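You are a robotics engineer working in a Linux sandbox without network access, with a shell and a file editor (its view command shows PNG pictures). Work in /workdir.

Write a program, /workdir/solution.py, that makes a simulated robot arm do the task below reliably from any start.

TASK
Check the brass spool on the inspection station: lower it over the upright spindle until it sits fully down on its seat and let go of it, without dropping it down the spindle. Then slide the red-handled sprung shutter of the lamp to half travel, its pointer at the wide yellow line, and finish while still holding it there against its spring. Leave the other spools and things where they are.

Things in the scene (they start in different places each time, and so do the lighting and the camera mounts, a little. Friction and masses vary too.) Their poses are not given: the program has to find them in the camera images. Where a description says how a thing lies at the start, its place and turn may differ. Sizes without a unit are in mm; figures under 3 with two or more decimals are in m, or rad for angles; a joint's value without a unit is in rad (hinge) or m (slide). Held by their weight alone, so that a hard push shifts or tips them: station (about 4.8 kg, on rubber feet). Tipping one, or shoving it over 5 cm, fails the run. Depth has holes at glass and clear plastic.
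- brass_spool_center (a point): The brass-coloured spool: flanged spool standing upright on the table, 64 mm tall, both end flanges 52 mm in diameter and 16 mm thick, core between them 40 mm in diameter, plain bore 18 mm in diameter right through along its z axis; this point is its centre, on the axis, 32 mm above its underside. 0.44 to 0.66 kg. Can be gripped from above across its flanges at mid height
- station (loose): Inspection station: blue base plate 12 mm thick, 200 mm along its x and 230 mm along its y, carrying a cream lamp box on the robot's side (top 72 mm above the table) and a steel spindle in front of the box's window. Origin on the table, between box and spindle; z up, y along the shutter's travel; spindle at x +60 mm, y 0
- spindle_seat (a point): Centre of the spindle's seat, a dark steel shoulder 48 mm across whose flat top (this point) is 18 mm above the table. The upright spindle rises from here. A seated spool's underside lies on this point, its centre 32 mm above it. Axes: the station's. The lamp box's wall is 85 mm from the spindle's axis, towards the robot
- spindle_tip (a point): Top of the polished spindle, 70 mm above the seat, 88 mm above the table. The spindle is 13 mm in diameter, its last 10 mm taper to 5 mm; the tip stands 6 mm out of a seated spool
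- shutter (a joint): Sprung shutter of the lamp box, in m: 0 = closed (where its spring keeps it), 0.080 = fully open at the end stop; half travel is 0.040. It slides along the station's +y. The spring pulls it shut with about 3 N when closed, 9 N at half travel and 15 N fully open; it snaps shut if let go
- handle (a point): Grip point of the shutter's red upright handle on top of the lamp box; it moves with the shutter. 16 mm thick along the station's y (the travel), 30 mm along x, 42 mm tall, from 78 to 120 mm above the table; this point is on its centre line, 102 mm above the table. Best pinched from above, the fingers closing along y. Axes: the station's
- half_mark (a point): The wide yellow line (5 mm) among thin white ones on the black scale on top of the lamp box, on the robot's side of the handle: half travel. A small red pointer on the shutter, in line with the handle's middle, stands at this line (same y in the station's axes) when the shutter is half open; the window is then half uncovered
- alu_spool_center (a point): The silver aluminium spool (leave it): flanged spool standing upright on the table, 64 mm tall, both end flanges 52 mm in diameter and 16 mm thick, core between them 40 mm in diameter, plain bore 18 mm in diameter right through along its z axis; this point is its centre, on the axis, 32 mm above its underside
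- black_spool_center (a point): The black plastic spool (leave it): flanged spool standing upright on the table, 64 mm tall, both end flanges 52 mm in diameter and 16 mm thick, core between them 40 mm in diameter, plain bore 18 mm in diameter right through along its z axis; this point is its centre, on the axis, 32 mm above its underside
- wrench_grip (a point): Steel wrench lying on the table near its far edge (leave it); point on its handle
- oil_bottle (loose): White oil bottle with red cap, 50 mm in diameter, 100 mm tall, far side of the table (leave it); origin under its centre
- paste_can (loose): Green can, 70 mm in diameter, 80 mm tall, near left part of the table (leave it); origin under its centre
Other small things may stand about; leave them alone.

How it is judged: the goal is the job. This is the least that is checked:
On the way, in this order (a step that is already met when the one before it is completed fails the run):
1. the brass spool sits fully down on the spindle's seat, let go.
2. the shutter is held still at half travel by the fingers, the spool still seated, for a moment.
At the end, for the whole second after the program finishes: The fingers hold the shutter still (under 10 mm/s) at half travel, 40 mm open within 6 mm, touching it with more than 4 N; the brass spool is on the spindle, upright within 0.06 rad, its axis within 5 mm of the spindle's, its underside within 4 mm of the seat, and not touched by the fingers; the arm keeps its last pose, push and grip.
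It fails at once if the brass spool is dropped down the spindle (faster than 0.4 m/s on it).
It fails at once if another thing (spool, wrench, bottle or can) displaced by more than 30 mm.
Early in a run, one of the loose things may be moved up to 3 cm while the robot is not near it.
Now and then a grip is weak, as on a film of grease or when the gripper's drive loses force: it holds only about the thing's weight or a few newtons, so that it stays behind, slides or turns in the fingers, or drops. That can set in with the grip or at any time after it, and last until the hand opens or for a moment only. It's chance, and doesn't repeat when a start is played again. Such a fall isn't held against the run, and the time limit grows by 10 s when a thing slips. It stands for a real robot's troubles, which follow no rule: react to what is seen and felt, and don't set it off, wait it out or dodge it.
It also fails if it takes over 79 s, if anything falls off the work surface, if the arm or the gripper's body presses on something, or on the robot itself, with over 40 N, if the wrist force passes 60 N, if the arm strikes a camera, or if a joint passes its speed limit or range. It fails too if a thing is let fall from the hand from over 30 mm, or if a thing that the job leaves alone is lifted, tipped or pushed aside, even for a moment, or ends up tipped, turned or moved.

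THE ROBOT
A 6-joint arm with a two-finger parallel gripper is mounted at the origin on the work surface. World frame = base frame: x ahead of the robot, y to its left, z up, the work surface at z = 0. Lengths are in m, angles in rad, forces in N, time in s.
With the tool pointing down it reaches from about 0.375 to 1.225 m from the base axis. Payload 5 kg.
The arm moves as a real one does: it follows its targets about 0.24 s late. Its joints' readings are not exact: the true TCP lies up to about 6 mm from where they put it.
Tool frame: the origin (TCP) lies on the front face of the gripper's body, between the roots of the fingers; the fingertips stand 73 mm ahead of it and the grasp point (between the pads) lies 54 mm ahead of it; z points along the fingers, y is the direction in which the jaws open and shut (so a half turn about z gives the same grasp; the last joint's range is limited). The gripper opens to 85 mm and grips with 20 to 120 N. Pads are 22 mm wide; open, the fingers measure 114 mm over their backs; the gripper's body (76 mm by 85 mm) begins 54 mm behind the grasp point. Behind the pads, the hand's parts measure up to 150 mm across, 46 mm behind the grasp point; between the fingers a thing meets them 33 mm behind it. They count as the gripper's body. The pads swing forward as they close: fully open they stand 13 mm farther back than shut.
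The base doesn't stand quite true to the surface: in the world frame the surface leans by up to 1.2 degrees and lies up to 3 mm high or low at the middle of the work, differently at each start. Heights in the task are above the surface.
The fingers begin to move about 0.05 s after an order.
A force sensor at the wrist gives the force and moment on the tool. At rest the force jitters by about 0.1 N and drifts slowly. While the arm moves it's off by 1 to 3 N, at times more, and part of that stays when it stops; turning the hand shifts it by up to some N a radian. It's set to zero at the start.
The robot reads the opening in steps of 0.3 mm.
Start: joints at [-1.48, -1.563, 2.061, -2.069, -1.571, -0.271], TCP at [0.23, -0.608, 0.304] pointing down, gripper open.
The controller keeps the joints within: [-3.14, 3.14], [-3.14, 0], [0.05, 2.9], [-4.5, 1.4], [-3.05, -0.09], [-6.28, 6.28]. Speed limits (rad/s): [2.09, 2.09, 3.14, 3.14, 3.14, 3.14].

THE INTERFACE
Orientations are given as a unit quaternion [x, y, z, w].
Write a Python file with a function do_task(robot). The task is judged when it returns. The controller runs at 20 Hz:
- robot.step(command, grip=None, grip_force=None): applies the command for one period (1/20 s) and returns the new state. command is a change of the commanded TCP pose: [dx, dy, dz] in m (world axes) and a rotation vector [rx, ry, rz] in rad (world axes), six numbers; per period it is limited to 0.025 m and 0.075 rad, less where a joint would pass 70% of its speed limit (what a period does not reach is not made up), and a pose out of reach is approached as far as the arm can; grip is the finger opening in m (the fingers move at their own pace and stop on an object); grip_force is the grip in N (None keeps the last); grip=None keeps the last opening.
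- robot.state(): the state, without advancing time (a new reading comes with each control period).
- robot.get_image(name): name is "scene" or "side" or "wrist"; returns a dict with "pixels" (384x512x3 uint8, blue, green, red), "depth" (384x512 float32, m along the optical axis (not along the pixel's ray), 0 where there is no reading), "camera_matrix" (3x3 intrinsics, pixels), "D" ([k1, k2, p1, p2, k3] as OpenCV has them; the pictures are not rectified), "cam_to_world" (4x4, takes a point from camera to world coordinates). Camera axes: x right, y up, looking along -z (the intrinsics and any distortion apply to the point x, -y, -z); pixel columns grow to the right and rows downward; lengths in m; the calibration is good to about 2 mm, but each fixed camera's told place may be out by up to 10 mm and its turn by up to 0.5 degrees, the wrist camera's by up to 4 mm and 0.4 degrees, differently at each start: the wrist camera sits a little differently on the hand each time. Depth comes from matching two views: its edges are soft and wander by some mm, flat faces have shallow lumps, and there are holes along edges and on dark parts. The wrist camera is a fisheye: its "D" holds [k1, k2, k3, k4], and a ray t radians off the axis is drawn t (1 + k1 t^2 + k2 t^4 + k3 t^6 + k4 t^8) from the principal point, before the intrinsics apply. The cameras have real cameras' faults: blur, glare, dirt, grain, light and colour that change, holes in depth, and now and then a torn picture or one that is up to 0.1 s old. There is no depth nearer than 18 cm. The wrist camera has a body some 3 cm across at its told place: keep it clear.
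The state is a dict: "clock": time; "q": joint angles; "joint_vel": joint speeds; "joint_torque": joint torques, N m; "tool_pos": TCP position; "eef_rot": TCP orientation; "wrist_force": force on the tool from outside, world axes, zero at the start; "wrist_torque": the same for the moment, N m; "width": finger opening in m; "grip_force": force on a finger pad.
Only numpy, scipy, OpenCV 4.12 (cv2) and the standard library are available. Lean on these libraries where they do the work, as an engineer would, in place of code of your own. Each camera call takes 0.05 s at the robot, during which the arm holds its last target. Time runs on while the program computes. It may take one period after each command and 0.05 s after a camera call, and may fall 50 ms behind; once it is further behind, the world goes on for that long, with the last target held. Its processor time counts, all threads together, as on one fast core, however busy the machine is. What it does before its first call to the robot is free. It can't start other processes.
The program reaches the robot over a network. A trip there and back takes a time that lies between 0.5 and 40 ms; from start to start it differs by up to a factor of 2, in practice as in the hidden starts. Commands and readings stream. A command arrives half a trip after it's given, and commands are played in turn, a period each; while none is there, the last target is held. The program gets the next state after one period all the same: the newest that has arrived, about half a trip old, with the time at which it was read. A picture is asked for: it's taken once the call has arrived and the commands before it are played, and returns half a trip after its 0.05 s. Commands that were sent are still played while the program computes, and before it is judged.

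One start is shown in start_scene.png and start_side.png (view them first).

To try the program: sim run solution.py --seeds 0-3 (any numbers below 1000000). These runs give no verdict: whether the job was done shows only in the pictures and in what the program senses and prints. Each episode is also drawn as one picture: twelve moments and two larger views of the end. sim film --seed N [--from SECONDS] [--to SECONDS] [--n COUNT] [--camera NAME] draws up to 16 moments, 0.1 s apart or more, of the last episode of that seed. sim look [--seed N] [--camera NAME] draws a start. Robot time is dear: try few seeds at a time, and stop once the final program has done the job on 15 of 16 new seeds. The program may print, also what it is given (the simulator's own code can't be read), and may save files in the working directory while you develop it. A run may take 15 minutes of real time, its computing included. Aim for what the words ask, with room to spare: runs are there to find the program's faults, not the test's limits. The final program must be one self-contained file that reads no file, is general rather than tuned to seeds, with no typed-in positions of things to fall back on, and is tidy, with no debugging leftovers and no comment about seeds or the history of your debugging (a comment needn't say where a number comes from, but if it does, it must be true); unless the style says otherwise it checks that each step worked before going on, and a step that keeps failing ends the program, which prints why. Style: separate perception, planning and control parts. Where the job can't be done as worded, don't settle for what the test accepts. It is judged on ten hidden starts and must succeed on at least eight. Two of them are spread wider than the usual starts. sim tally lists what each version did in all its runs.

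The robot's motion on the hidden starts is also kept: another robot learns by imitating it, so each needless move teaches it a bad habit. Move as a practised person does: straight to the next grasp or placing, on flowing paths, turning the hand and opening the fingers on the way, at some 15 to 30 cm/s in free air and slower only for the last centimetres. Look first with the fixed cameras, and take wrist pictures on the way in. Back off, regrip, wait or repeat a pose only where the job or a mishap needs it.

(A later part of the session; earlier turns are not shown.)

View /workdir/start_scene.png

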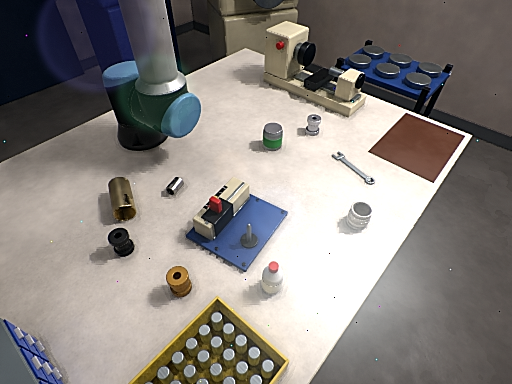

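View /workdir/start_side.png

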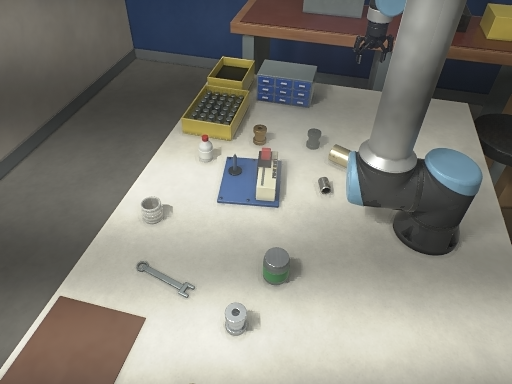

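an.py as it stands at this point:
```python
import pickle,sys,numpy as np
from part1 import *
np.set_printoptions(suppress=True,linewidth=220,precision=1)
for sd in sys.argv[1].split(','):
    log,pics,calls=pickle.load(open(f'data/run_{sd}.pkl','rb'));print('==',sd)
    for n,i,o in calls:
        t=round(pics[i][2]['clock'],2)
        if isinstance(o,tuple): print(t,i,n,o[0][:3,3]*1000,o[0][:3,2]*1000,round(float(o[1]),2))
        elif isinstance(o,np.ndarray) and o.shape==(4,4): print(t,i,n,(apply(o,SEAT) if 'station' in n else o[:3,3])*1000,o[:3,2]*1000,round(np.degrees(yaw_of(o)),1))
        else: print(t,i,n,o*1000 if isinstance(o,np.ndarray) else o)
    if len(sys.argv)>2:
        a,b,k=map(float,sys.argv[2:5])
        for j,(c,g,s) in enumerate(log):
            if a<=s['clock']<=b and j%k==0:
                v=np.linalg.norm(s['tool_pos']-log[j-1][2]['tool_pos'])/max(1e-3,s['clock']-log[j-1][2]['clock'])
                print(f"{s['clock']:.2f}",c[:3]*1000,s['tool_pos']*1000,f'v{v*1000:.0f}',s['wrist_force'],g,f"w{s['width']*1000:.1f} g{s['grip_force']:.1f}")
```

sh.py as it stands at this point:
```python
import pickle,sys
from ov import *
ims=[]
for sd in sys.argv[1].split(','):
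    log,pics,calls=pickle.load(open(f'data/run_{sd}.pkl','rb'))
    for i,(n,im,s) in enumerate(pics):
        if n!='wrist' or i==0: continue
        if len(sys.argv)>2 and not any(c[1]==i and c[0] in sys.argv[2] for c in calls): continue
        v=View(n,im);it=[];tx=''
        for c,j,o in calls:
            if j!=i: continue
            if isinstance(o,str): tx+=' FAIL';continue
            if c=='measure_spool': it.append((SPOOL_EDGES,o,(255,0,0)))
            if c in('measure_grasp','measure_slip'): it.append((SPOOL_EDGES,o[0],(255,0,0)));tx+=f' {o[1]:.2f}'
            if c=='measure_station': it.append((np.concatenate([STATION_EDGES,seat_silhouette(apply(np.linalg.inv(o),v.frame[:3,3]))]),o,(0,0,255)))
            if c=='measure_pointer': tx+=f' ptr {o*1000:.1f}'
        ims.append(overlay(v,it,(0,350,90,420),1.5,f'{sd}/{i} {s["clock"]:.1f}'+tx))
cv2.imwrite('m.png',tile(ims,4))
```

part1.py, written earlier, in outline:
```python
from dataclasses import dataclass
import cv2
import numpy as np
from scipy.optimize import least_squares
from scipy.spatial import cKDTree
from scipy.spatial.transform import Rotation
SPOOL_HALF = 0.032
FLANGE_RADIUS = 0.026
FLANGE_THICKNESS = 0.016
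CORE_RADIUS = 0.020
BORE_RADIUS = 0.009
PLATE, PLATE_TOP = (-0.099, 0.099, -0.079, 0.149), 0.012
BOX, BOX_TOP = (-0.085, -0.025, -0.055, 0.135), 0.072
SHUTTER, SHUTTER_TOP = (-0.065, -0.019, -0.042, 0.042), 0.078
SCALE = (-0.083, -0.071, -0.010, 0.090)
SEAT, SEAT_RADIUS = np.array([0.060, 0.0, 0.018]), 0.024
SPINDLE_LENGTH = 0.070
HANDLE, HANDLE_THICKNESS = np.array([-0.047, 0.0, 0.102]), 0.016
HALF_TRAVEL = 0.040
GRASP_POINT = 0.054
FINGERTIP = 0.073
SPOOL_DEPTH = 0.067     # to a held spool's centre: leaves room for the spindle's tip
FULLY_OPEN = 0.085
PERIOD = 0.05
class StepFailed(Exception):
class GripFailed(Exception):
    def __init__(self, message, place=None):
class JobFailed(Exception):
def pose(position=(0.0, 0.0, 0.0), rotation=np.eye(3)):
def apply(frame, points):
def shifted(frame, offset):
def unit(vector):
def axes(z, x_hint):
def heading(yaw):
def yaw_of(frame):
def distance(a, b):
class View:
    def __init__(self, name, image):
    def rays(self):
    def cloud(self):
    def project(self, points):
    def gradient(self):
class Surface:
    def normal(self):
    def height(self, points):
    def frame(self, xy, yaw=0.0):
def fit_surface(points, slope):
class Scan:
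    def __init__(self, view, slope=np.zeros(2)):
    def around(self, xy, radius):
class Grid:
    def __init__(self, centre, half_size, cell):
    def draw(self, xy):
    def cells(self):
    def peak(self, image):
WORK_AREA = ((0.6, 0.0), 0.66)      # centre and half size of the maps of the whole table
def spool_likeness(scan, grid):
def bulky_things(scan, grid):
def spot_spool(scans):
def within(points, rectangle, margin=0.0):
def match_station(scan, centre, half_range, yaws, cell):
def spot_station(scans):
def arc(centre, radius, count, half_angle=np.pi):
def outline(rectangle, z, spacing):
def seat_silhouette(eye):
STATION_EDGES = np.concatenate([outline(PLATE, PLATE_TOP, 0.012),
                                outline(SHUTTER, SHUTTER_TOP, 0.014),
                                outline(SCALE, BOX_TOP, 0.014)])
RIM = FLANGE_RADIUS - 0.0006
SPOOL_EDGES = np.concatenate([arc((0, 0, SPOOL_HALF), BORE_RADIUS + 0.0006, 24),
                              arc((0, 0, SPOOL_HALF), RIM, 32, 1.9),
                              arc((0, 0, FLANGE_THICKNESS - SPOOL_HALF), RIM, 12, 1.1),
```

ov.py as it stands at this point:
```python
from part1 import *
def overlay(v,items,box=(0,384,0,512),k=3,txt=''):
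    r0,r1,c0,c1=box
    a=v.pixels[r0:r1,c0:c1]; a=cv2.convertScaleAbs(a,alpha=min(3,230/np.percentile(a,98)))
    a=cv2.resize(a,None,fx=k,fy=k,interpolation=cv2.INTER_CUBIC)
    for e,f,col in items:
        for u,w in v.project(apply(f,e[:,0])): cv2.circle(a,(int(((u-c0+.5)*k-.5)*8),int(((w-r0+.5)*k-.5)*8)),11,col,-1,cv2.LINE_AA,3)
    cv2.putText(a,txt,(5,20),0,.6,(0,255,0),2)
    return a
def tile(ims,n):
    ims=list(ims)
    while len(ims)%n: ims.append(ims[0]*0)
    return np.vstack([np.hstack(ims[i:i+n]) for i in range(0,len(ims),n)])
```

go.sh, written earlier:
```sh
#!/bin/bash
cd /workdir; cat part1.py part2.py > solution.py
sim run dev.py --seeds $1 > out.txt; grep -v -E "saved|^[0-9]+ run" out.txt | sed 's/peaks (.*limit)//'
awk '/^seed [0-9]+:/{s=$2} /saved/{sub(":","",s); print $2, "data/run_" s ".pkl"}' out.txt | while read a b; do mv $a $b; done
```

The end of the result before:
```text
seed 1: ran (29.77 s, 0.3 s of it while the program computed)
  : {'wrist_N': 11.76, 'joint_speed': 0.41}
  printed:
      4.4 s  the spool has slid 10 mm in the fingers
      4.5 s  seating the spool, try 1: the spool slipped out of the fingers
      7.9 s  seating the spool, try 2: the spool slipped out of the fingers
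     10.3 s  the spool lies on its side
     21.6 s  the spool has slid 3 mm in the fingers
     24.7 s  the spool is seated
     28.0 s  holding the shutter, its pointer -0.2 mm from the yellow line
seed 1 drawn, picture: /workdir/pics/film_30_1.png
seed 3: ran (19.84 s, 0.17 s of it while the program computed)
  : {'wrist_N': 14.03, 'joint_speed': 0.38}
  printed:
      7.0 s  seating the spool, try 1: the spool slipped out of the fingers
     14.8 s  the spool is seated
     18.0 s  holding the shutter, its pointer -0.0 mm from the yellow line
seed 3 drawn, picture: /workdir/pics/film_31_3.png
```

```bash
cd /workdir; sim film --seed 1 --from 7.5 --to 21 --n 16 --camera side; python3 an.py 1 | tail -32; python3 an.py 1 10 19 4 | tail -48
```

View /workdir/pics/film_30_1.png

```text
picture: /workdir/pics/part_1_1.png
== 1
0.17 2 spot_station [619.5 -36.5  12. ] [ 17.6  -1.5 999.8] 14.0
0.17 2 spot_spool [ 534.  -411.3   64.1]
0.17 2 choose_grasp_yaw 3.3861372853169116
2.41 3 measure_spool [ 536.3 -418.8   34.9] [   3.7   -1.7 1000. ] -171.9
2.62 4 measure_spool [ 536.  -418.7   34.7] [   4.2   -1.8 1000. ] 176.3
2.62 4 choose_grasp_yaw -2.897037921146174
3.98 5 measure_grasp [ 535.9 -422.2   34.7] [   4.2   -1.8 1000. ] 0.6
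4.44 6 measure_slip [ 535.3 -421.5   34.1] [   5.6   -3.7 1000. ] 0.57
4.44 6 choose_grasp_yaw 3.3861372853169116
5.11 7 measure_spool [ 536.7 -423.4   34.7] [   4.4   -1.8 1000. ] 175.2
5.33 8 measure_spool [ 537.1 -423.6   34.7] [   4.5   -1.9 1000. ] 176.3
5.33 8 choose_grasp_yaw -2.897036722116294
6.73 9 measure_grasp [ 537.3 -426.9   34.7] [   4.5   -1.9 1000. ] 0.59
7.19 10 measure_slip [ 536.8 -426.2   48.5] [   6.1   -4.  1000. ] 0.55
8.97 12 spot_spool [ 579.3 -279.1   48.1]
8.97 12 choose_grasp_yaw 2.513472659319747
10.13 13 measure_spool [ 582.1 -287.    26.6] [497.2 867.6   2.4] -99.8
10.34 14 measure_spool [ 581.6 -287.    26.6] [487.7 873.    0.9] -36.9
10.34 14 choose_grasp_yaw 3.3861372853169116
19.57 15 measure_spool [ 630.  -195.9   33.4] [   6.    -5.4 1000. ] -159.0
19.77 16 measure_spool [ 629.4 -195.8   33. ] [   6.   -5. 1000.] -172.3
19.77 16 choose_grasp_yaw -2.8970193085363385
21.18 17 measure_grasp [ 629.9 -199.2   33. ] [   6.   -5. 1000.] 0.58
21.64 18 measure_slip [ 629.1 -198.6   44.8] [  8.4  -6.6 999.9] 0.53
22.46 19 measure_slip [624.2 -67.  132.8] [  -3.2   -7.6 1000. ] 0.6
22.46 19 measure_station [624.4 -39.5  18.6] [   7.6   -6.1 1000. ] 14.4
22.67 20 measure_slip [622.3 -42.3 132.6] [  -1.7   -7.2 1000. ] 0.56
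22.67 20 measure_station [624.5 -39.7  18.4] [  7.7  -6.6 999.9] 14.4
24.68 21 measure_grasp [625.  -40.1  50.6] [  8.6  -6.8 999.9] 0.71
26.34 22 measure_pointer -0.03917922516344908
27.56 23 measure_pointer -0.000185455305702735
22.67 20 measure_station [624.5 -39.7  18.4] [  7.7  -6.6 999.9] 14.4
24.68 21 measure_grasp [625.  -40.1  50.6] [  8.6  -6.8 999.9] 0.71
26.34 22 measure_pointer -0.03917922516344908
27.56 23 measure_pointer -0.000185455305702735
10.03 [ 0.2 -2.  -3.8] [ 581.3 -266.   218.5] v94 [-0.2  0.2 -0. ] 0.078 w78.0 g0.0
10.28 [ 0.2 -3.4 -2.6] [ 582.3 -275.6  199.7] v60 [ 0.4 -0.1  0.2] 0.078 w78.0 g0.0
10.65 [ 0.8  1.5 -0.5] [ 583.  -285.5  188.1] v19 [-0.5  0.2 -0. ] 0.078 w78.0 g0.0
10.85 [ 1.3  2.4 -0.7] [ 584.3 -283.9  185.9] v27 [-1.2  0.7  0.5] 0.078 w78.0 g0.0
11.05 [ 1.3  2.4 -0.7] [ 588.5 -276.6  183.2] v52 [-1.2  0.2  0.8] 0.078 w78.0 g0.0
11.25 [ 1.3  2.4 -0.7] [ 593.6 -267.4  180.3] v56 [0.1 0.5 0.6] 0.078 w78.0 g0.0
11.45 [ 1.3  2.4 -0.7] [ 598.9 -257.8  177.5] v57 [-0.2 -0.2 -0.2] 0.078 w78.0 g0.0
11.65 [ 1.3  2.4 -0.7] [ 604.3 -248.2  174.5] v58 [-0.5 -0.4  0.2] 0.078 w78.0 g0.0
11.85 [ 1.3  2.4 -0.7] [ 609.6 -238.6  171.6] v57 [-0.8  0.1  0.9] 0.078 w78.0 g0.0
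12.05 [ 1.3  2.4 -0.7] [ 615.  -229.   168.8] v57 [0.3 0.1 0.1] 0.078 w78.0 g0.0
12.25 [ 1.3  2.4 -0.7] [ 620.4 -219.4  165.8] v57 [-0.3  0.6  0.2] 0.078 w78.0 g0.0
12.45 [ 1.2  2.2 -2.4] [ 625.8 -209.8  162.9] v57 [0.1 0.2 0.6] 0.078 w78.0 g0.0
12.65 [ 0.   0.1 -7.5] [ 631.1 -200.8  156.3] v76 [0.2 0.6 1.6] 0.078 w78.0 g0.0
12.85 [-1.4 -2.5 -4.7] [ 633.5 -196.2  134.3] v129 [0.3 0.9 0.5] 0.078 w78.0 g0.0
13.05 [-1.4 -2.5 -2.8] [ 631.3 -199.5  110. ] v109 [-0.4  0.7  0.1] 0.078 w78.0 g0.0
13.25 [-1.4 -2.5 -2.8] [ 626.4 -207.9   94.8] v85 [0.5 0.9 0.4] 0.078 w78.0 g0.0
13.45 [-1.4 -2.5 -2.8] [ 621.  -217.4   82.8] v81 [-0.3 -0.5  0.3] 0.078 w78.0 g0.0
13.65 [0. 0. 0.] [ 615.7 -226.7   71.9] v66 [ 0.2 -0.  -0.4] 0.078 w78.0 g0.0
13.85 [0. 0. 0.] [ 613.4 -230.6   67.3] v18 [-0.   0.3 -0.4] 0.0 w78.0 g0.0
14.05 [0. 0. 0.] [ 612.9 -231.4   66.5] v2 [-3.6 -1.2  6.7] 0.0 w51.8 g19.0
14.25 [ 0.  -0.   0.4] [ 613.3 -231.8   67. ] v1 [-0.6  2.8 11.2] 0.0 w49.0 g111.9
14.45 [ 0.1 -0.   7.5] [ 612.7 -231.5   68.3] v22 [-0.9  0.6 -6.5] 0.0 w48.7 g113.8
14.65 [ 0.1 -0.   7.5] [ 612.7 -231.5   86. ] v118 [-0.1 -0.2 -5.6] 0.0 w48.7 g113.8
14.85 [-0.1 -0.   0.6] [ 613.2 -231.6  113.2] v138 [-0.2  0.3 -3.9] 0.0 w48.7 g113.8
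15.05 [-0.2 -0.   0. ] [ 613.  -231.6  130.9] v50 [-0.1  0.6 -4.6] 0.0 w48.7 g113.8
15.25 [-0.2 -0.   0. ] [ 611.8 -231.8  134.6] v9 [-0.4  0.2 -5.5] 0.0 w48.7 g113.9
15.45 [-0.2 -0.   0. ] [ 611.  -231.9  135.1] v4 [-0.7 -0.2 -5. ] 0.0 w48.7 g114.0
15.65 [-0.2 -0.   0. ] [ 610.4 -231.7  135.1] v3 [-0.7  0.1 -5.5] 0.0 w48.7 g114.1
15.85 [-0.2 -0.   0. ] [ 610.  -231.4  135.1] v3 [-0.4 -0.1 -5. ] 0.0 w48.7 g114.1
16.05 [-0.2 -0.   0. ] [ 609.5 -231.2  135.2] v3 [-0.6 -0.4 -5.9] 0.0 w48.7 g114.1
16.25 [-0.2 -0.   0. ] [ 608.9 -230.8  135.3] v3 [-0.5  0.2 -6.1] 0.0 w48.7 g114.2
16.45 [-0.1 -0.   0. ] [ 608.3 -230.5  135.5] v4 [-0.3  0.1 -5.8] 0.0 w48.7 g114.2
16.65 [-0.  0. -5.] [ 607.9 -230.8  135.3] v10 [-0.5 -0.4 -5. ] 0.0 w48.7 g114.3
16.85 [-0.   0.  -3.9] [ 607.9 -231.5  124.9] v75 [-0.1 -0.2 -5.8] 0.0 w48.7 g114.3
17.05 [-0.   0.  -0.5] [ 607.7 -231.6  109.6] v63 [-0.3 -0.1 -6.3] 0.0 w48.7 g114.3
17.25 [-0.   0.  -0.5] [ 607.7 -231.5  103. ] v22 [-0.3 -0.  -6.1] 0.0 w48.7 g114.3
17.45 [-0.   0.  -0.5] [ 607.8 -231.6  100.3] v10 [-2.1  0.9  7.3] 0.0 w48.7 g115.2
17.65 [-0.1 -0.3  0.3] [ 607.9 -231.7   99.4] v3 [-0.3 -0.2 -0.4] 0.078 w67.9 g0.0
17.85 [-2.5 -4.6  5.3] [ 607.  -232.9  101.6] v32 [ 0.5  0.6 -0.7] 0.078 w78.0 g0.0
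18.05 [-2.4 -4.4  5. ] [ 601.  -244.2  114.5] v119 [ 0.3  0.6 -0.4] 0.078 w78.0 g0.0
18.25 [0.  0.1 0.1] [ 592.6 -260.1  132.5] v116 [-0.1 -0.6  0.8] 0.078 w78.0 g0.0
18.45 [1.5 2.6 2.6] [ 588.8 -266.7  141.2] v31 [-0.8 -0.3 -0.3] 0.078 w78.0 g0.0
18.65 [1.7 3.  3.1] [ 590.8 -262.7  147.9] v60 [-0.5 -0.3 -0.8] 0.078 w78.0 g0.0
18.85 [1.7 3.  3.1] [ 596.6 -252.3  158.5] v86 [0.  0.6 0.2] 0.078 w78.0 g0.0
```

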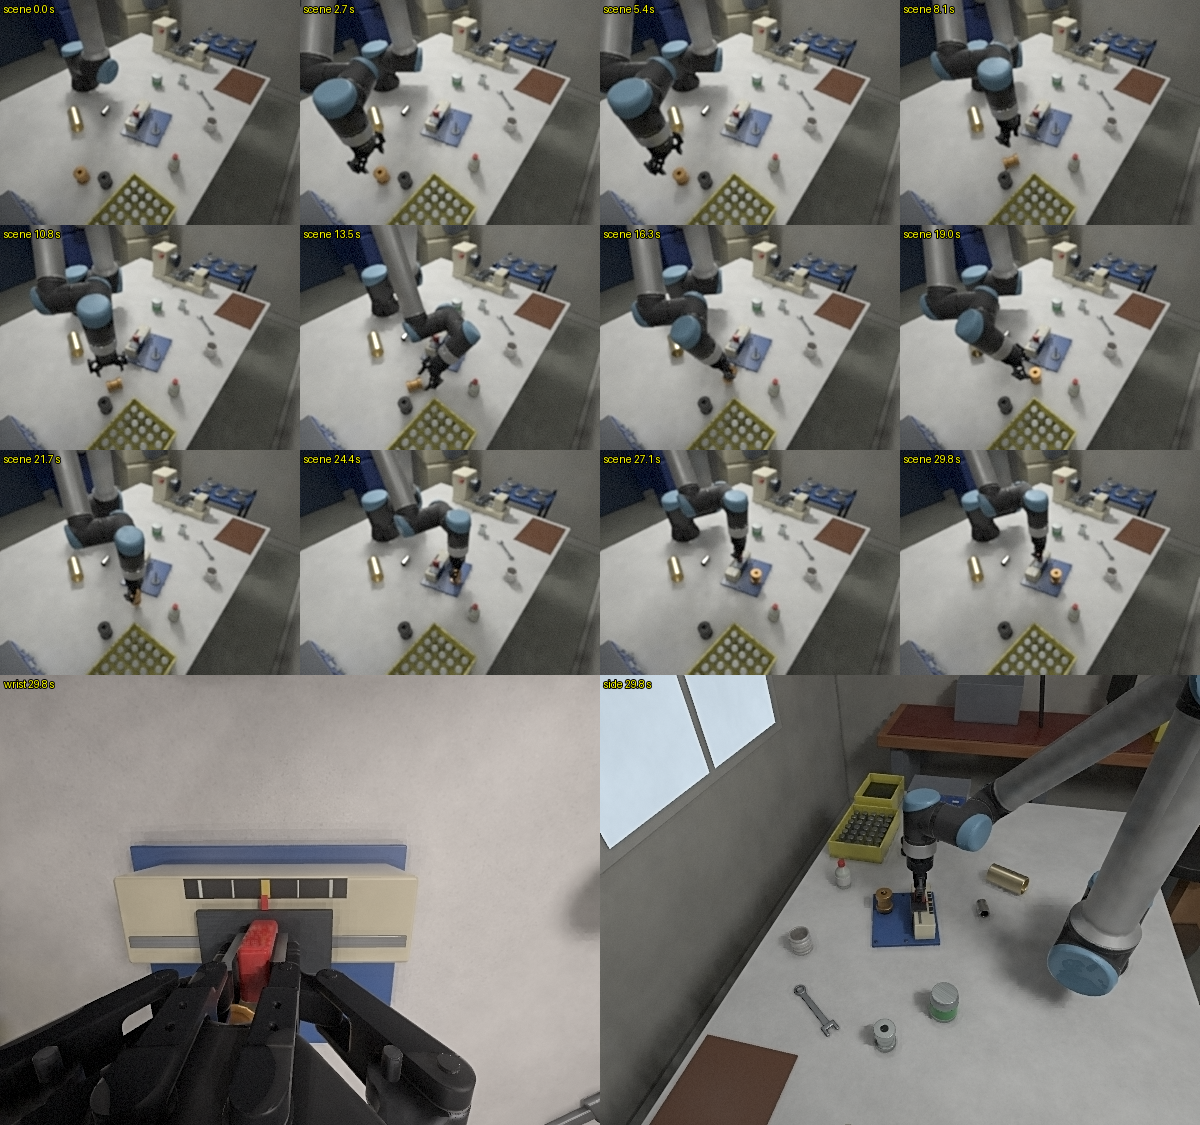

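```bash
cd /workdir; cat > mk.py <<'E'
import sys
open('inject.py','w').write('''
EV=%s; SHIFT=%s
st={'t':None,'w':0}
def hook(r,g,f):
    if len(r.log)<2: return g,f
    s=r.log[-1][2]; z=s['tool_pos'][2]; vz=z-r.log[-2][2]['tool_pos'][2]; w=s['width']
    held=0.047<w<0.054 and s['grip_force']>10; pinch=w<0.02 and s['grip_force']>10
    J=st.get('job'); lift=side=9
    if J and J.held is not None: side,lift=NS['off_seat'](J.arm.hand@J.held,J.station)
    if EV and st['t'] is None and eval(EV[0][0]): st['t']=s['clock']; st['w']=w; print('INJECT',EV[0],round(s['clock'],2))
    if st['t'] is not None:
        if s['clock']-st['t']<EV[0][1]: return st['w']+EV[0][2],f
        st['t']=None; EV.pop(0)
    return g,f
r.hook=hook
sv=NS['Job'].survey
def survey(self):
    first='job' not in st; st['job']=self; c=sv(self)
    if first and SHIFT:
        self.station=NS['shifted'](self.station,SHIFT[1]); c=c+SHIFT[0]
    return c
NS['Job'].survey=survey
'''%(sys.argv[1],sys.argv[2] if len(sys.argv)>2 else None))
E
python3 mk.py "[('held and vz>0.001',0.03,0.0007),('held and side<.004 and lift<.04',0.03,0.0007),('pinch and abs(r.log[-1][0][1])>.003',0.5,0.02)]" "[(-.03,0,0),(-.03,0,0)]"; ./go.sh 2-2
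python3 mk.py "[('held and side<.004 and lift<.055',0.18,0.004)]" "[(0,.03,0),(0,.03,0)]"; ./go.sh 4-4
python3 mk.py "[('held and side<.07',0.18,0.004)]" "[(0,-.03,0),(.02,-.02,0)]"; ./go.sh 6-6
python3 mk.py "[('held and side<.025',0.18,0.004)]" "[(.03,0,0),(.03,0,0)]"; ./go.sh 8-8
```

```text
seed 2: ran (15.38 s, 0.13 s of it while the program computed)
  : {'wrist_N': 12.51, 'joint_speed': 0.4}
  printed:
    INJECT ('held and vz>0.001', 0.03, 0.0007) 4.78
      6.2 s  the spool has slid 3 mm in the fingers
    INJECT ('held and side<.004 and lift<.04', 0.03, 0.0007) 8.07
      9.1 s  the spool is seated
    INJECT ('pinch and abs(r.log[-1][0][1])>.003', 0.5, 0.02) 10.85
     10.9 s  sliding the shutter, try 1: the handle is not held between the fingers
     13.6 s  holding the shutter, its pointer -0.5 mm from the yellow line
seed 2 drawn, picture: /workdir/pics/film_32_2.png
seed 4: ran (15.51 s, 0.18 s of it while the program computed)
  : {'wrist_N': 38.73, 'joint_speed': 0.41}
  printed:
    INJECT ('held and side<.004 and lift<.055', 0.18, 0.004) 7.82
    8.12 [660.5 -84.2 142.8] [-6.5  2.9 32.5] 0.0518
    8.17 [661.5 -84.5 139.3] [-5.1  3.3 40.1] 0.0518
    8.22 [662.  -84.7 136.2] [-1.3  3.8 39.7] 0.0518
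      8.6 s  the spool has slid 28 mm in the fingers
      8.9 s  seating the spool, try 1: the spool is not seen on its seat
     10.6 s  the spool is seated
     13.7 s  holding the shutter, its pointer -0.3 mm from the yellow line
seed 4 drawn, picture: /workdir/pics/film_33_4.png
seed 6: ran (29.66 s, 0.24 s of it while the program computed)
  : {'wrist_N': 12.61, 'joint_speed': 0.44}
  printed:
    INJECT ('held and side<.07', 0.18, 0.004) 5.99
      6.2 s  the spool has slid 12 mm in the fingers
      6.4 s  seating the spool, try 1: the spool slipped out of the fingers
      8.4 s  the spool lies on its side
     24.5 s  the spool is seated
     27.9 s  holding the shutter, its pointer -0.5 mm from the yellow line
seed 6 drawn, picture: /workdir/pics/film_34_6.png
seed 8: ran (17.37 s, 0.35 s of it while the program computed)
  : {'wrist_N': 12.15, 'joint_speed': 0.45}
  printed:
    INJECT ('held and side<.025', 0.18, 0.004) 6.47
      6.8 s  seating the spool, try 1: the spool slipped out of the fingers
      9.6 s  seating the spool, try 2: the brass thing under the hand does not have the spool's shape
     11.7 s  seating the spool, try 3: the brass thing under the hand does not have the spool's shape
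     13.7 s  seating the spool, try 4: the brass thing under the hand does not have the spool's shape
     15.6 s  seating the spool, try 5: the brass thing under the hand does not have the spool's shape
    Stopped: seating the spool failed 5 times
seed 8 drawn, picture: /workdir/pics/film_35_8.png
```

```bash
cd /workdir; python3 an.py 4 7.8 9.3 1; python3 an.py 2 | head -14; python3 an.py 8 | sed -n 10,20p; python3 sh.py 4 "measure_slip measure_grasp measure_spool"
```

View /workdir/pics/film_35_8.png

View /workdir/m.png

```text
== 4
0.16 2 spot_station [655.5 -81.5  17.8] [ 15.8   0.2 999.9] -14.0
0.16 2 spot_spool [ 550.4 -301.4   64. ]
0.16 2 choose_grasp_yaw 2.897086009761946
2.9 3 measure_spool [ 548.4 -309.8   34.6] [   0.1    0.2 1000. ] 149.1
3.1 4 measure_spool [ 548.4 -309.4   34.4] [   0.7    0.3 1000. ] 131.9
3.1 4 choose_grasp_yaw 2.8970857622803003
4.46 5 measure_grasp [ 548.1 -309.9   34.4] [   0.7    0.3 1000. ] 0.6
4.91 6 measure_slip [ 547.4 -309.2   48.2] [   2.6   -1.8 1000. ] 0.58
6.22 7 measure_slip [644.6 -84.3 140.8] [  -4.6    4.4 1000. ] 0.61
6.22 7 measure_station [659.6 -82.8  18.7] [   2.7   -2.3 1000. ] -14.7
6.42 8 measure_slip [654.4 -58.6 140.5] [ 16.1  -0.3 999.9] 0.6
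6.42 8 measure_station [659.3 -84.   18.5] [   3.3   -2.5 1000. ] -15.4
8.57 9 measure_slip [659.4 -84.1  45.8] [   3.3   -2.6 1000. ] 0.7
8.78 10 measure_grasp [658.8 -84.7  46.5] [   3.4   -2.7 1000. ] 0.73
8.82 11 measure_grasp [658.8 -84.7  46.5] [   3.4   -2.7 1000. ] 0.73
8.88 12 measure_grasp [658.8 -84.7  46.5] [   3.4   -2.7 1000. ] 0.72
9.94 14 spot_spool [654.4 -81.3  81.3]
9.94 14 choose_grasp_yaw 2.8730969062324228
10.34 15 measure_spool [658.5 -83.4  51.1] [   3.2   -2.5 1000. ] 148.4
10.55 16 measure_spool [658.5 -83.3  51.1] [   3.    -2.4 1000. ] 148.3
12.15 17 measure_pointer -0.038758036016263944
13.31 18 measure_pointer -0.0003325961013353612
7.82 [-0.  0. -5.] [660.2 -84.1 170.4] v80 [ 0.6  0.1 -4.5] 0.0 w52.1 g21.9
7.87 [-0.  0. -5.] [660.2 -84.1 166.1] v86 [ 1.   0.5 -4.1] 0.056059 w52.1 g21.9
7.92 [-0.  0. -5.] [660.3 -84.1 161.7] v88 [0.6 1.2 0.3] 0.056059 w55.7 g0.0
7.97 [-0.  0. -5.] [660.4 -84.2 157.2] v90 [ 0.4  0.8 -0. ] 0.056059 w55.9 g0.0
8.02 [-0.  0. -5.] [660.5 -84.1 152.4] v95 [-0.   0.5  0.5] 0.056059 w55.9 g0.0
8.07 [-0.   0.  -4.7] [660.5 -84.2 147.6] v97 [ 0.  -0.3 -0.3] 0.0 w55.9 g0.0
8.12 [-0.   0.  -2.7] [660.5 -84.2 142.8] v96 [-6.5  2.9 32.5] 0.0 w51.8 g17.1
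8.17 [ 0.3 -0.1 20.9] [661.5 -84.5 139.3] v73 [-5.1  3.3 40.1] 0.0 w51.8 g20.3
8.22 [-0.   0.   0.2] [662.  -84.7 136.2] v62 [-1.3  3.8 39.7] 0.0 w51.8 g21.2
8.27 [-0.   0.   0.2] [662.1 -84.7 136.1] v2 [ 2.6  2.3 19.7] 0.0 w51.8 g20.0
8.32 [0.  0.  0.2] [661.2 -84.4 136.8] v23 [ 0.3  1.  -2.6] 0.0 w51.8 g21.2
8.37 [0. 0. 0.] [660.5 -84.2 138. ] v28 [-0.2  0.7 -0.4] 0.0 w50.5 g19.9
8.42 [0. 0. 0.] [660.4 -84.1 139.5] v30 [-0.3  0.4 -3. ] 0.0 w50.0 g26.8
8.47 [0. 0. 0.] [660.4 -84.1 140.7] v24 [-0.3  0.8 -2.6] 0.0 w50.0 g25.8
8.52 [0. 0. 0.] [660.3 -84.1 141.6] v18 [-0.4  0.5 -2.7] 0.0 w50.0 g25.0
8.62 [0. 0. 0.] [660.3 -84.1 142.6] v10 [ 0.3  0.5 -2.7] 0.078 w50.0 g24.0
8.68 [0. 0. 0.] [660.4 -84.  143. ] v7 [0.1 0.2 0.2] 0.078 w55.9 g0.0
8.72 [0. 0. 0.] [660.5 -84.1 143.3] v7 [0.3 0.4 0.1] 0.078 w62.9 g0.0
8.93 [0.  0.  0.2] [660.5 -84.1 143.5] v1 [ 0.2  0.3 -0.1] 0.078 w78.0 g0.0
8.98 [0.  0.  1.6] [660.5 -84.1 143.6] v1 [ 0.1  0.2 -0.2] 0.078 w78.0 g0.0
9.03 [0. 0. 4.] [660.4 -84.1 143.6] v2 [ 0.4  0.3 -0.1] 0.078 w78.0 g0.0
9.08 [0. 0. 7.] [660.4 -84.1 144. ] v8 [ 0.3  0.5 -0.2] 0.078 w78.0 g0.0
9.13 [ 0.  0. 10.] [660.4 -84.1 145.2] v24 [ 0.5  0.1 -0.3] 0.078 w78.0 g0.0
9.18 [ 0.   0.  12.4] [660.3 -84.1 147.7] v49 [-0.3  0.8 -0.8] 0.078 w78.0 g0.0
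9.23 [ 0.   0.  13.8] [660.3 -84.1 151.9] v85 [ 0.7 -0.1 -1.3] 0.078 w78.0 g0.0
9.28 [ 0.  0. 14.] [660.3 -84.1 158.3] v128 [ 1.1  0.3 -1.8] 0.078 w78.0 g0.0
== 2
0.17 2 spot_station [703.1 -45.9  14.7] [ -7.6 -19.9 999.8] -14.0
0.17 2 spot_spool [ 576.4 -296.5   64.7]
0.17 2 choose_grasp_yaw 2.897232079778829
2.91 3 measure_spool [ 572.7 -313.3   28.2] [-14.1 -21.  999.7] 167.1
3.12 4 measure_spool [ 572.5 -313.2   28. ] [-14.3 -21.6 999.7] 153.2
3.12 4 choose_grasp_yaw 2.897021645658469
4.48 5 measure_grasp [ 572.5 -313.2   28. ] [-14.3 -21.6 999.7] 0.54
4.95 6 measure_slip [ 571.6 -312.8   42.7] [-12.3 -23.5 999.6] 0.52
6.21 7 measure_slip [661.9 -76.  165.5] [ -7.4 -20.6 999.8] 0.6
6.21 7 measure_station [711.5 -29.4  19. ] [-11.8 -24.3 999.6] -15.2
6.42 8 measure_slip [669.6 -54.3 165.5] [ -6.9 -20.3 999.8] 0.59
6.42 8 measure_station [711.1 -29.5  18.7] [-11.3 -24.6 999.6] -15.0
9.08 9 measure_grasp [711.1 -30.6  50.7] [-11.  -24.7 999.6] 0.65
6.12 7 measure_slip [647.9  83.4 138.7] [-13.8   0.4 999.9] 0.64
6.12 7 measure_station [621.3 127.4  20. ] [  0.8 -11.8 999.9] 8.9
6.32 8 measure_slip [651.6 112.9 138.3] [-13.3   1.4 999.9] 0.64
6.32 8 measure_station [620.6 125.9  19.7] [  0.9 -11.9 999.9] 8.6
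7.88 10 spot_spool [645.3 118.9 127.5]
7.88 10 choose_grasp_yaw 3.291500353682916
8.18 11 measure_spool the brass thing under the hand does not have the spool's shape
8.38 12 measure_spool the brass thing under the hand does not have the spool's shape
8.59 13 measure_spool the brass thing under the hand does not have the spool's shape
8.79 14 measure_spool the brass thing under the hand does not have the spool's shape
8.99 15 measure_spool the brass thing under the hand does not have the spool's shape
```

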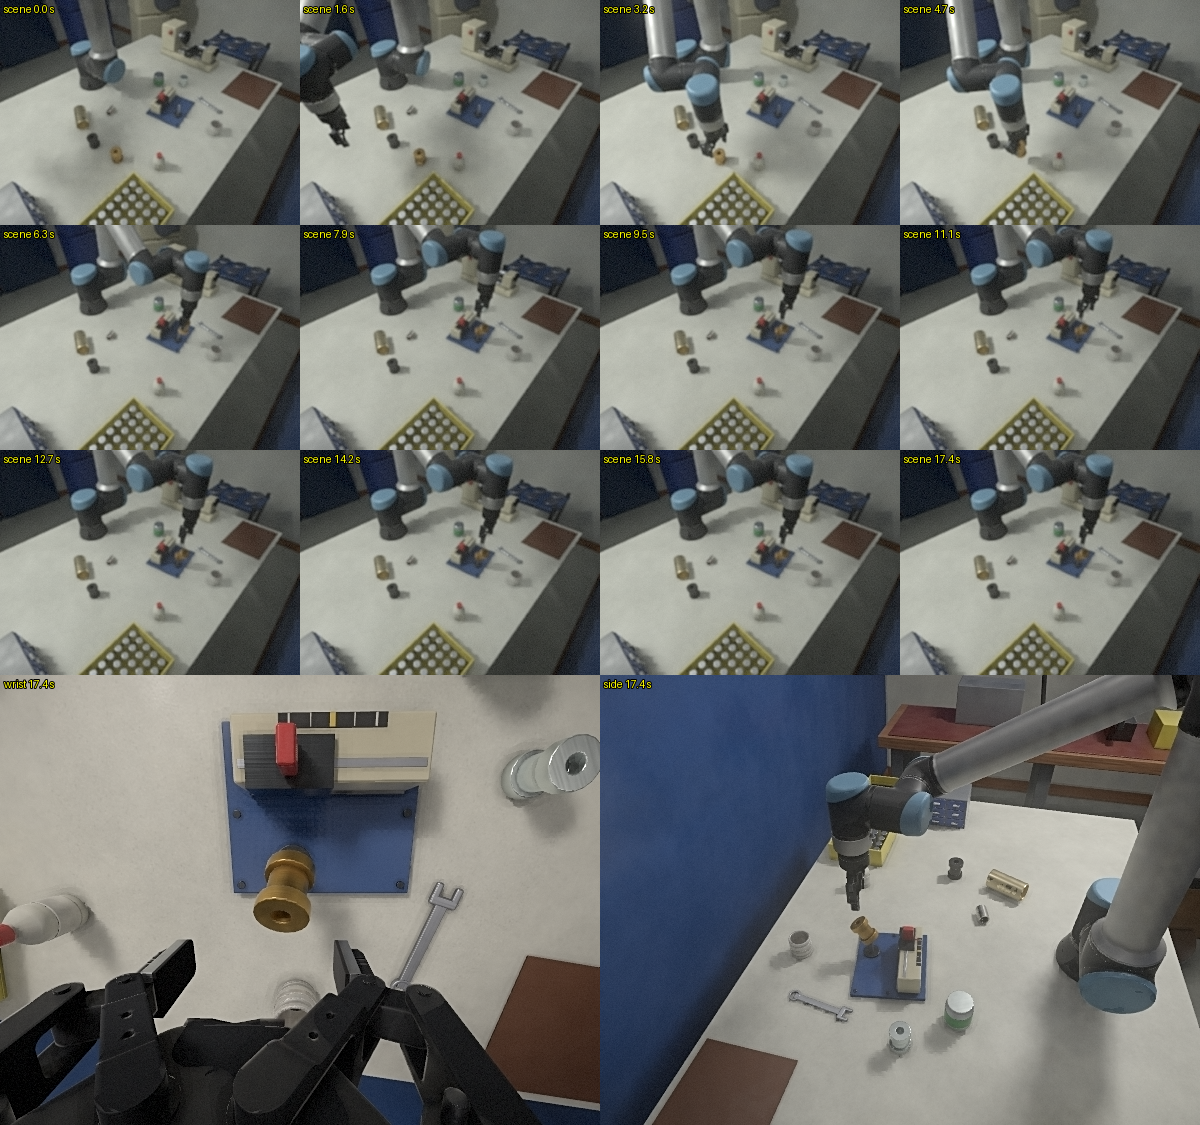

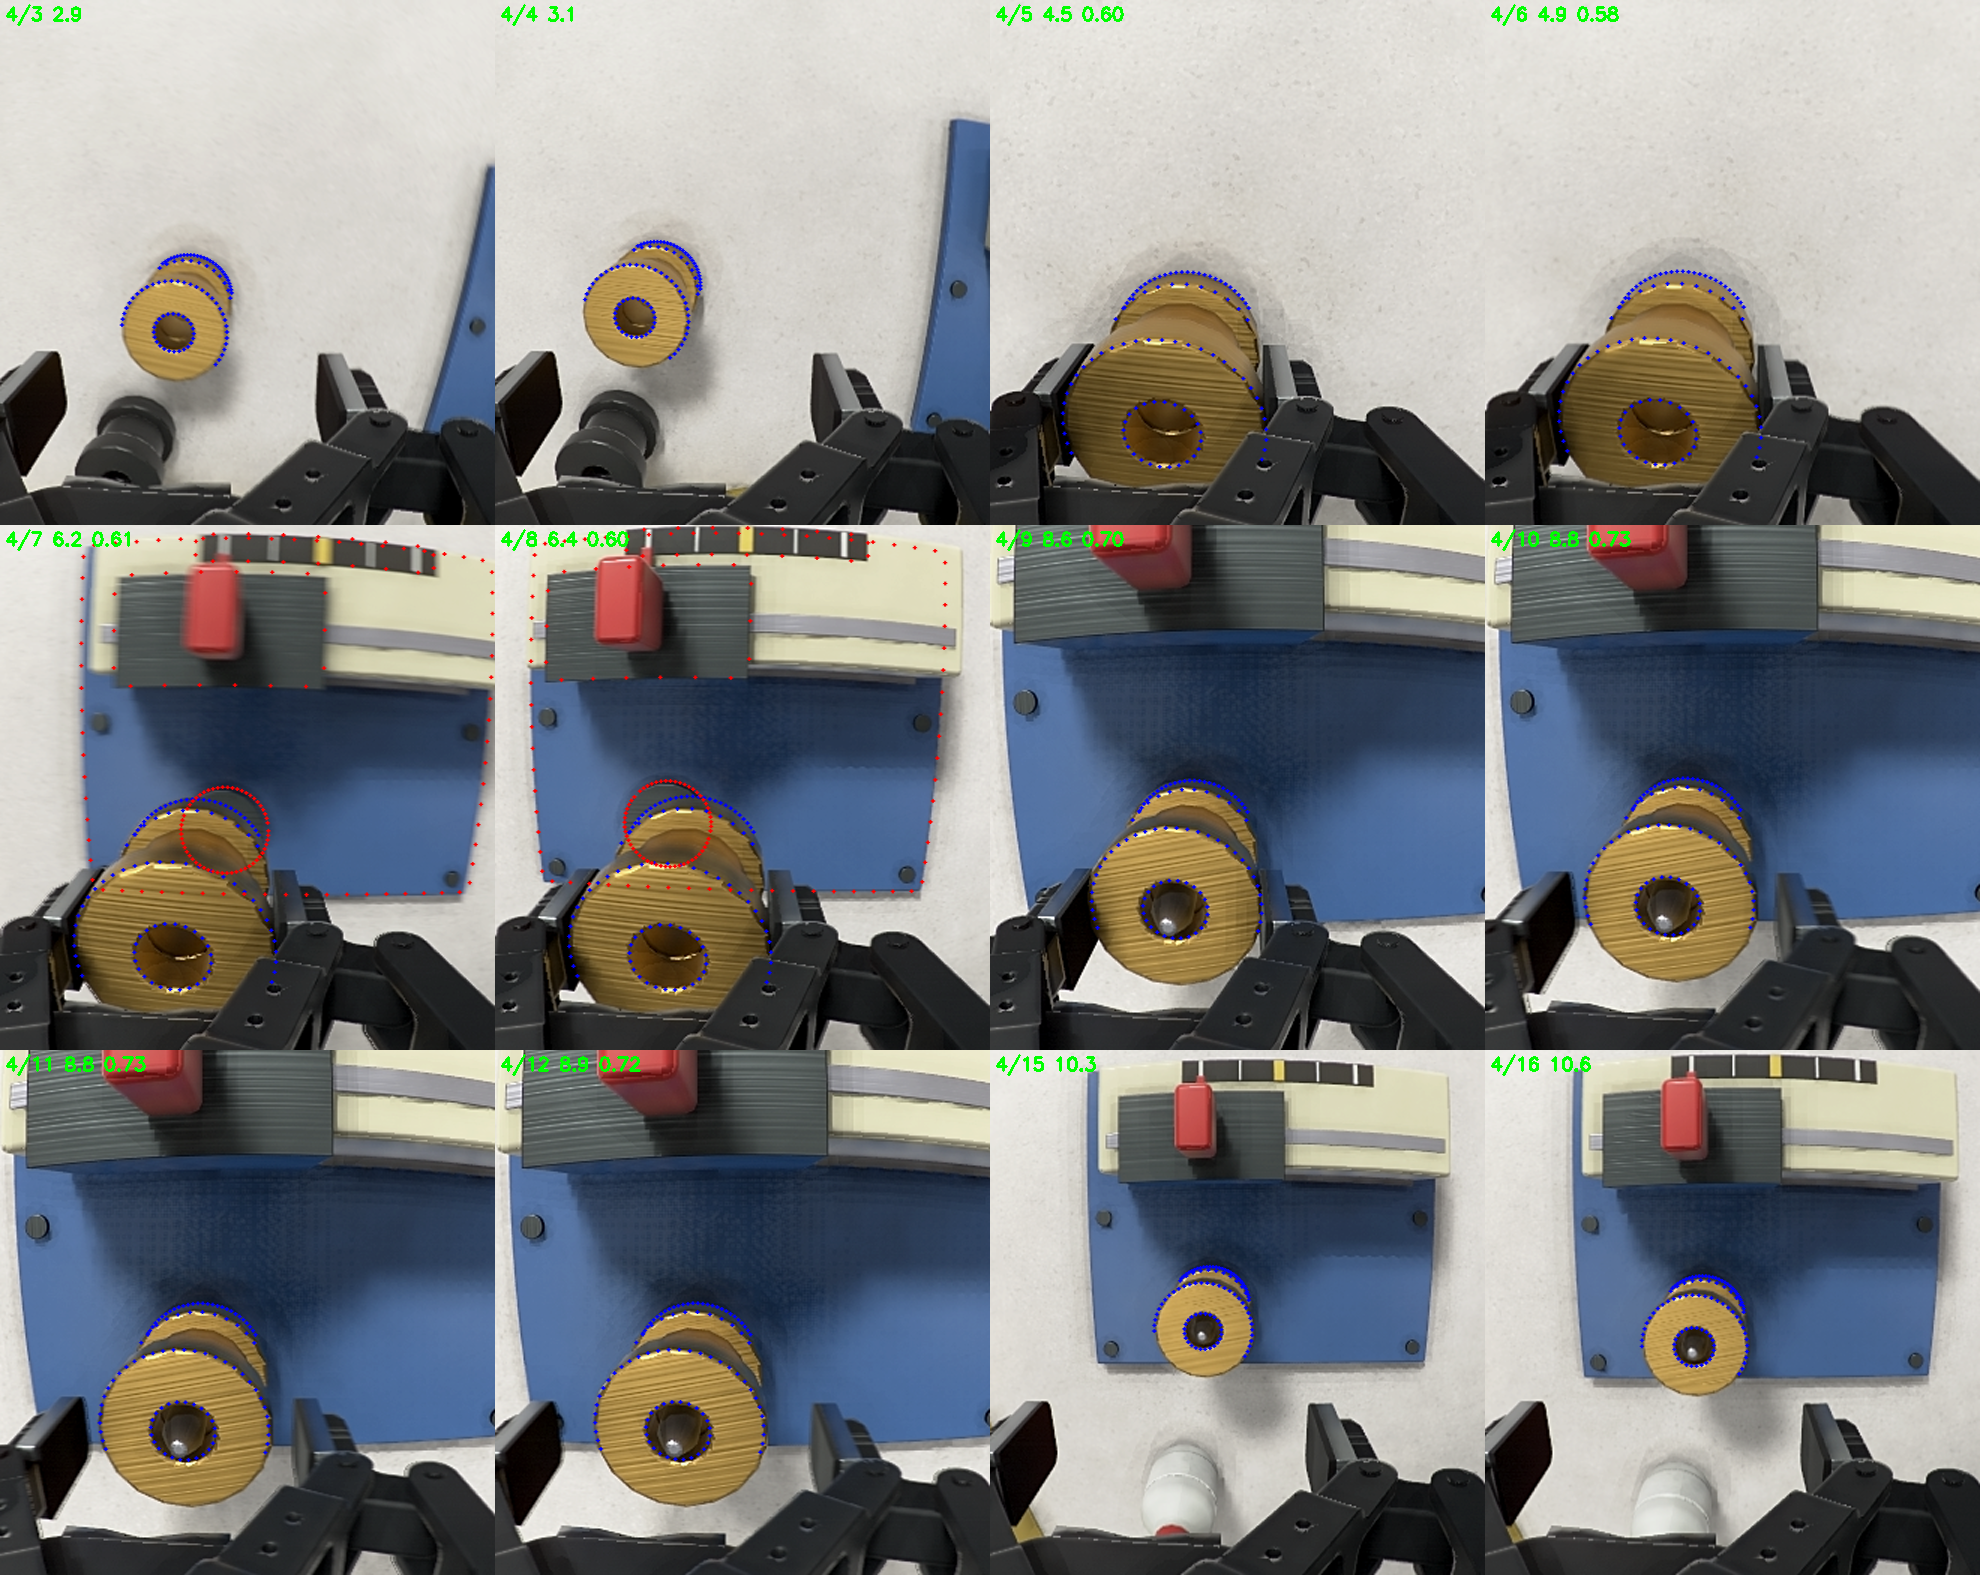

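```bash
cd /workdir; cat > t4.py <<'E'
import pickle,time
import part1
from ov import *
np.set_printoptions(suppress=True,linewidth=200,precision=2)
ims=[]
for sd,idx,near in[(8,[11,13,20],(.645,.119)),(1,[13,14],(.579,-.279)),(6,None,None)]:
    log,pics,calls=pickle.load(open(f'data/run_{sd}.pkl','rb'))
    if idx is None:
        c=[c for c in calls if c[0]=='spot_spool'][1];near=c[2][:2];idx=[c[1]+1,c[1]+2]
    for i in idx:
        v=View('wrist',pics[i][1]);sc=Scan(v)
        mine=sc.brass&(sc.heights>.02)&sc.around(np.array(near),.06);P=sc.points[mine]
        t=time.process_time();f=fit_fallen_spool(P,sc.surface.normal);t=time.process_time()-t
        print(sd,i,len(P),f[:3,3]*1000,f[:3,2],share_on_spool(f,P),t)
        try: print('    ',measure_spool(sc,np.array(near))[:3,2:].T*1000)
        except StepFailed as e: print(e)
        E=np.concatenate([arc((0,0,z),.026,30) for z in(-.032,.032)])
        a=overlay(v,[(E,f,(255,0,0))],(110,290,160,330),3)
        ims.append(a)
cv2.imwrite('m.png',tile(ims,4))
E
OMP_NUM_THREADS=1 python3 t4.py
```

View /workdir/m.png

```text
8 11 1331 [628.96 120.36 104.61] [ 0.36 -0.11  0.93] 0.5732531930879038 0.02608771999999998
the brass thing under the hand does not have the spool's shape
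8 13 1353 [631.47 121.51 104.27] [ 0.35 -0.1   0.93] 0.5232815964523282 0.025094088999999986
the brass thing under the hand does not have the spool's shape
8 20 1348 [629.43 120.93 104.89] [ 0.37 -0.07  0.92] 0.5348664688427299 0.025189748999999984
the brass thing under the hand does not have the spool's shape
1 13 1067 [ 582.1  -287.02   26.55] [0.5  0.87 0.  ] 1.0 0.020656348000000047
     [[ 497.21  867.63    2.38]
 [ 582.1  -287.02   26.55]]
1 14 1214 [ 581.61 -286.97   26.6 ] [0.49 0.87 0.  ] 1.0 0.023049329000000007
     [[ 487.74  872.99    0.94]
 [ 581.61 -286.97   26.6 ]]
6 11 953 [807.19 -20.34  28.97] [-0.55  0.83  0.01] 0.9989506820566632 0.02017739800000007
     [[-550.66  834.63   13.03]
 [ 807.19  -20.34   28.97]]
6 12 1088 [807.12 -20.65  29.07] [-0.55  0.84  0.01] 1.0 0.019339818000000064
     [[-548.89  835.8    12.88]
 [ 807.12  -20.65   29.07]]
```

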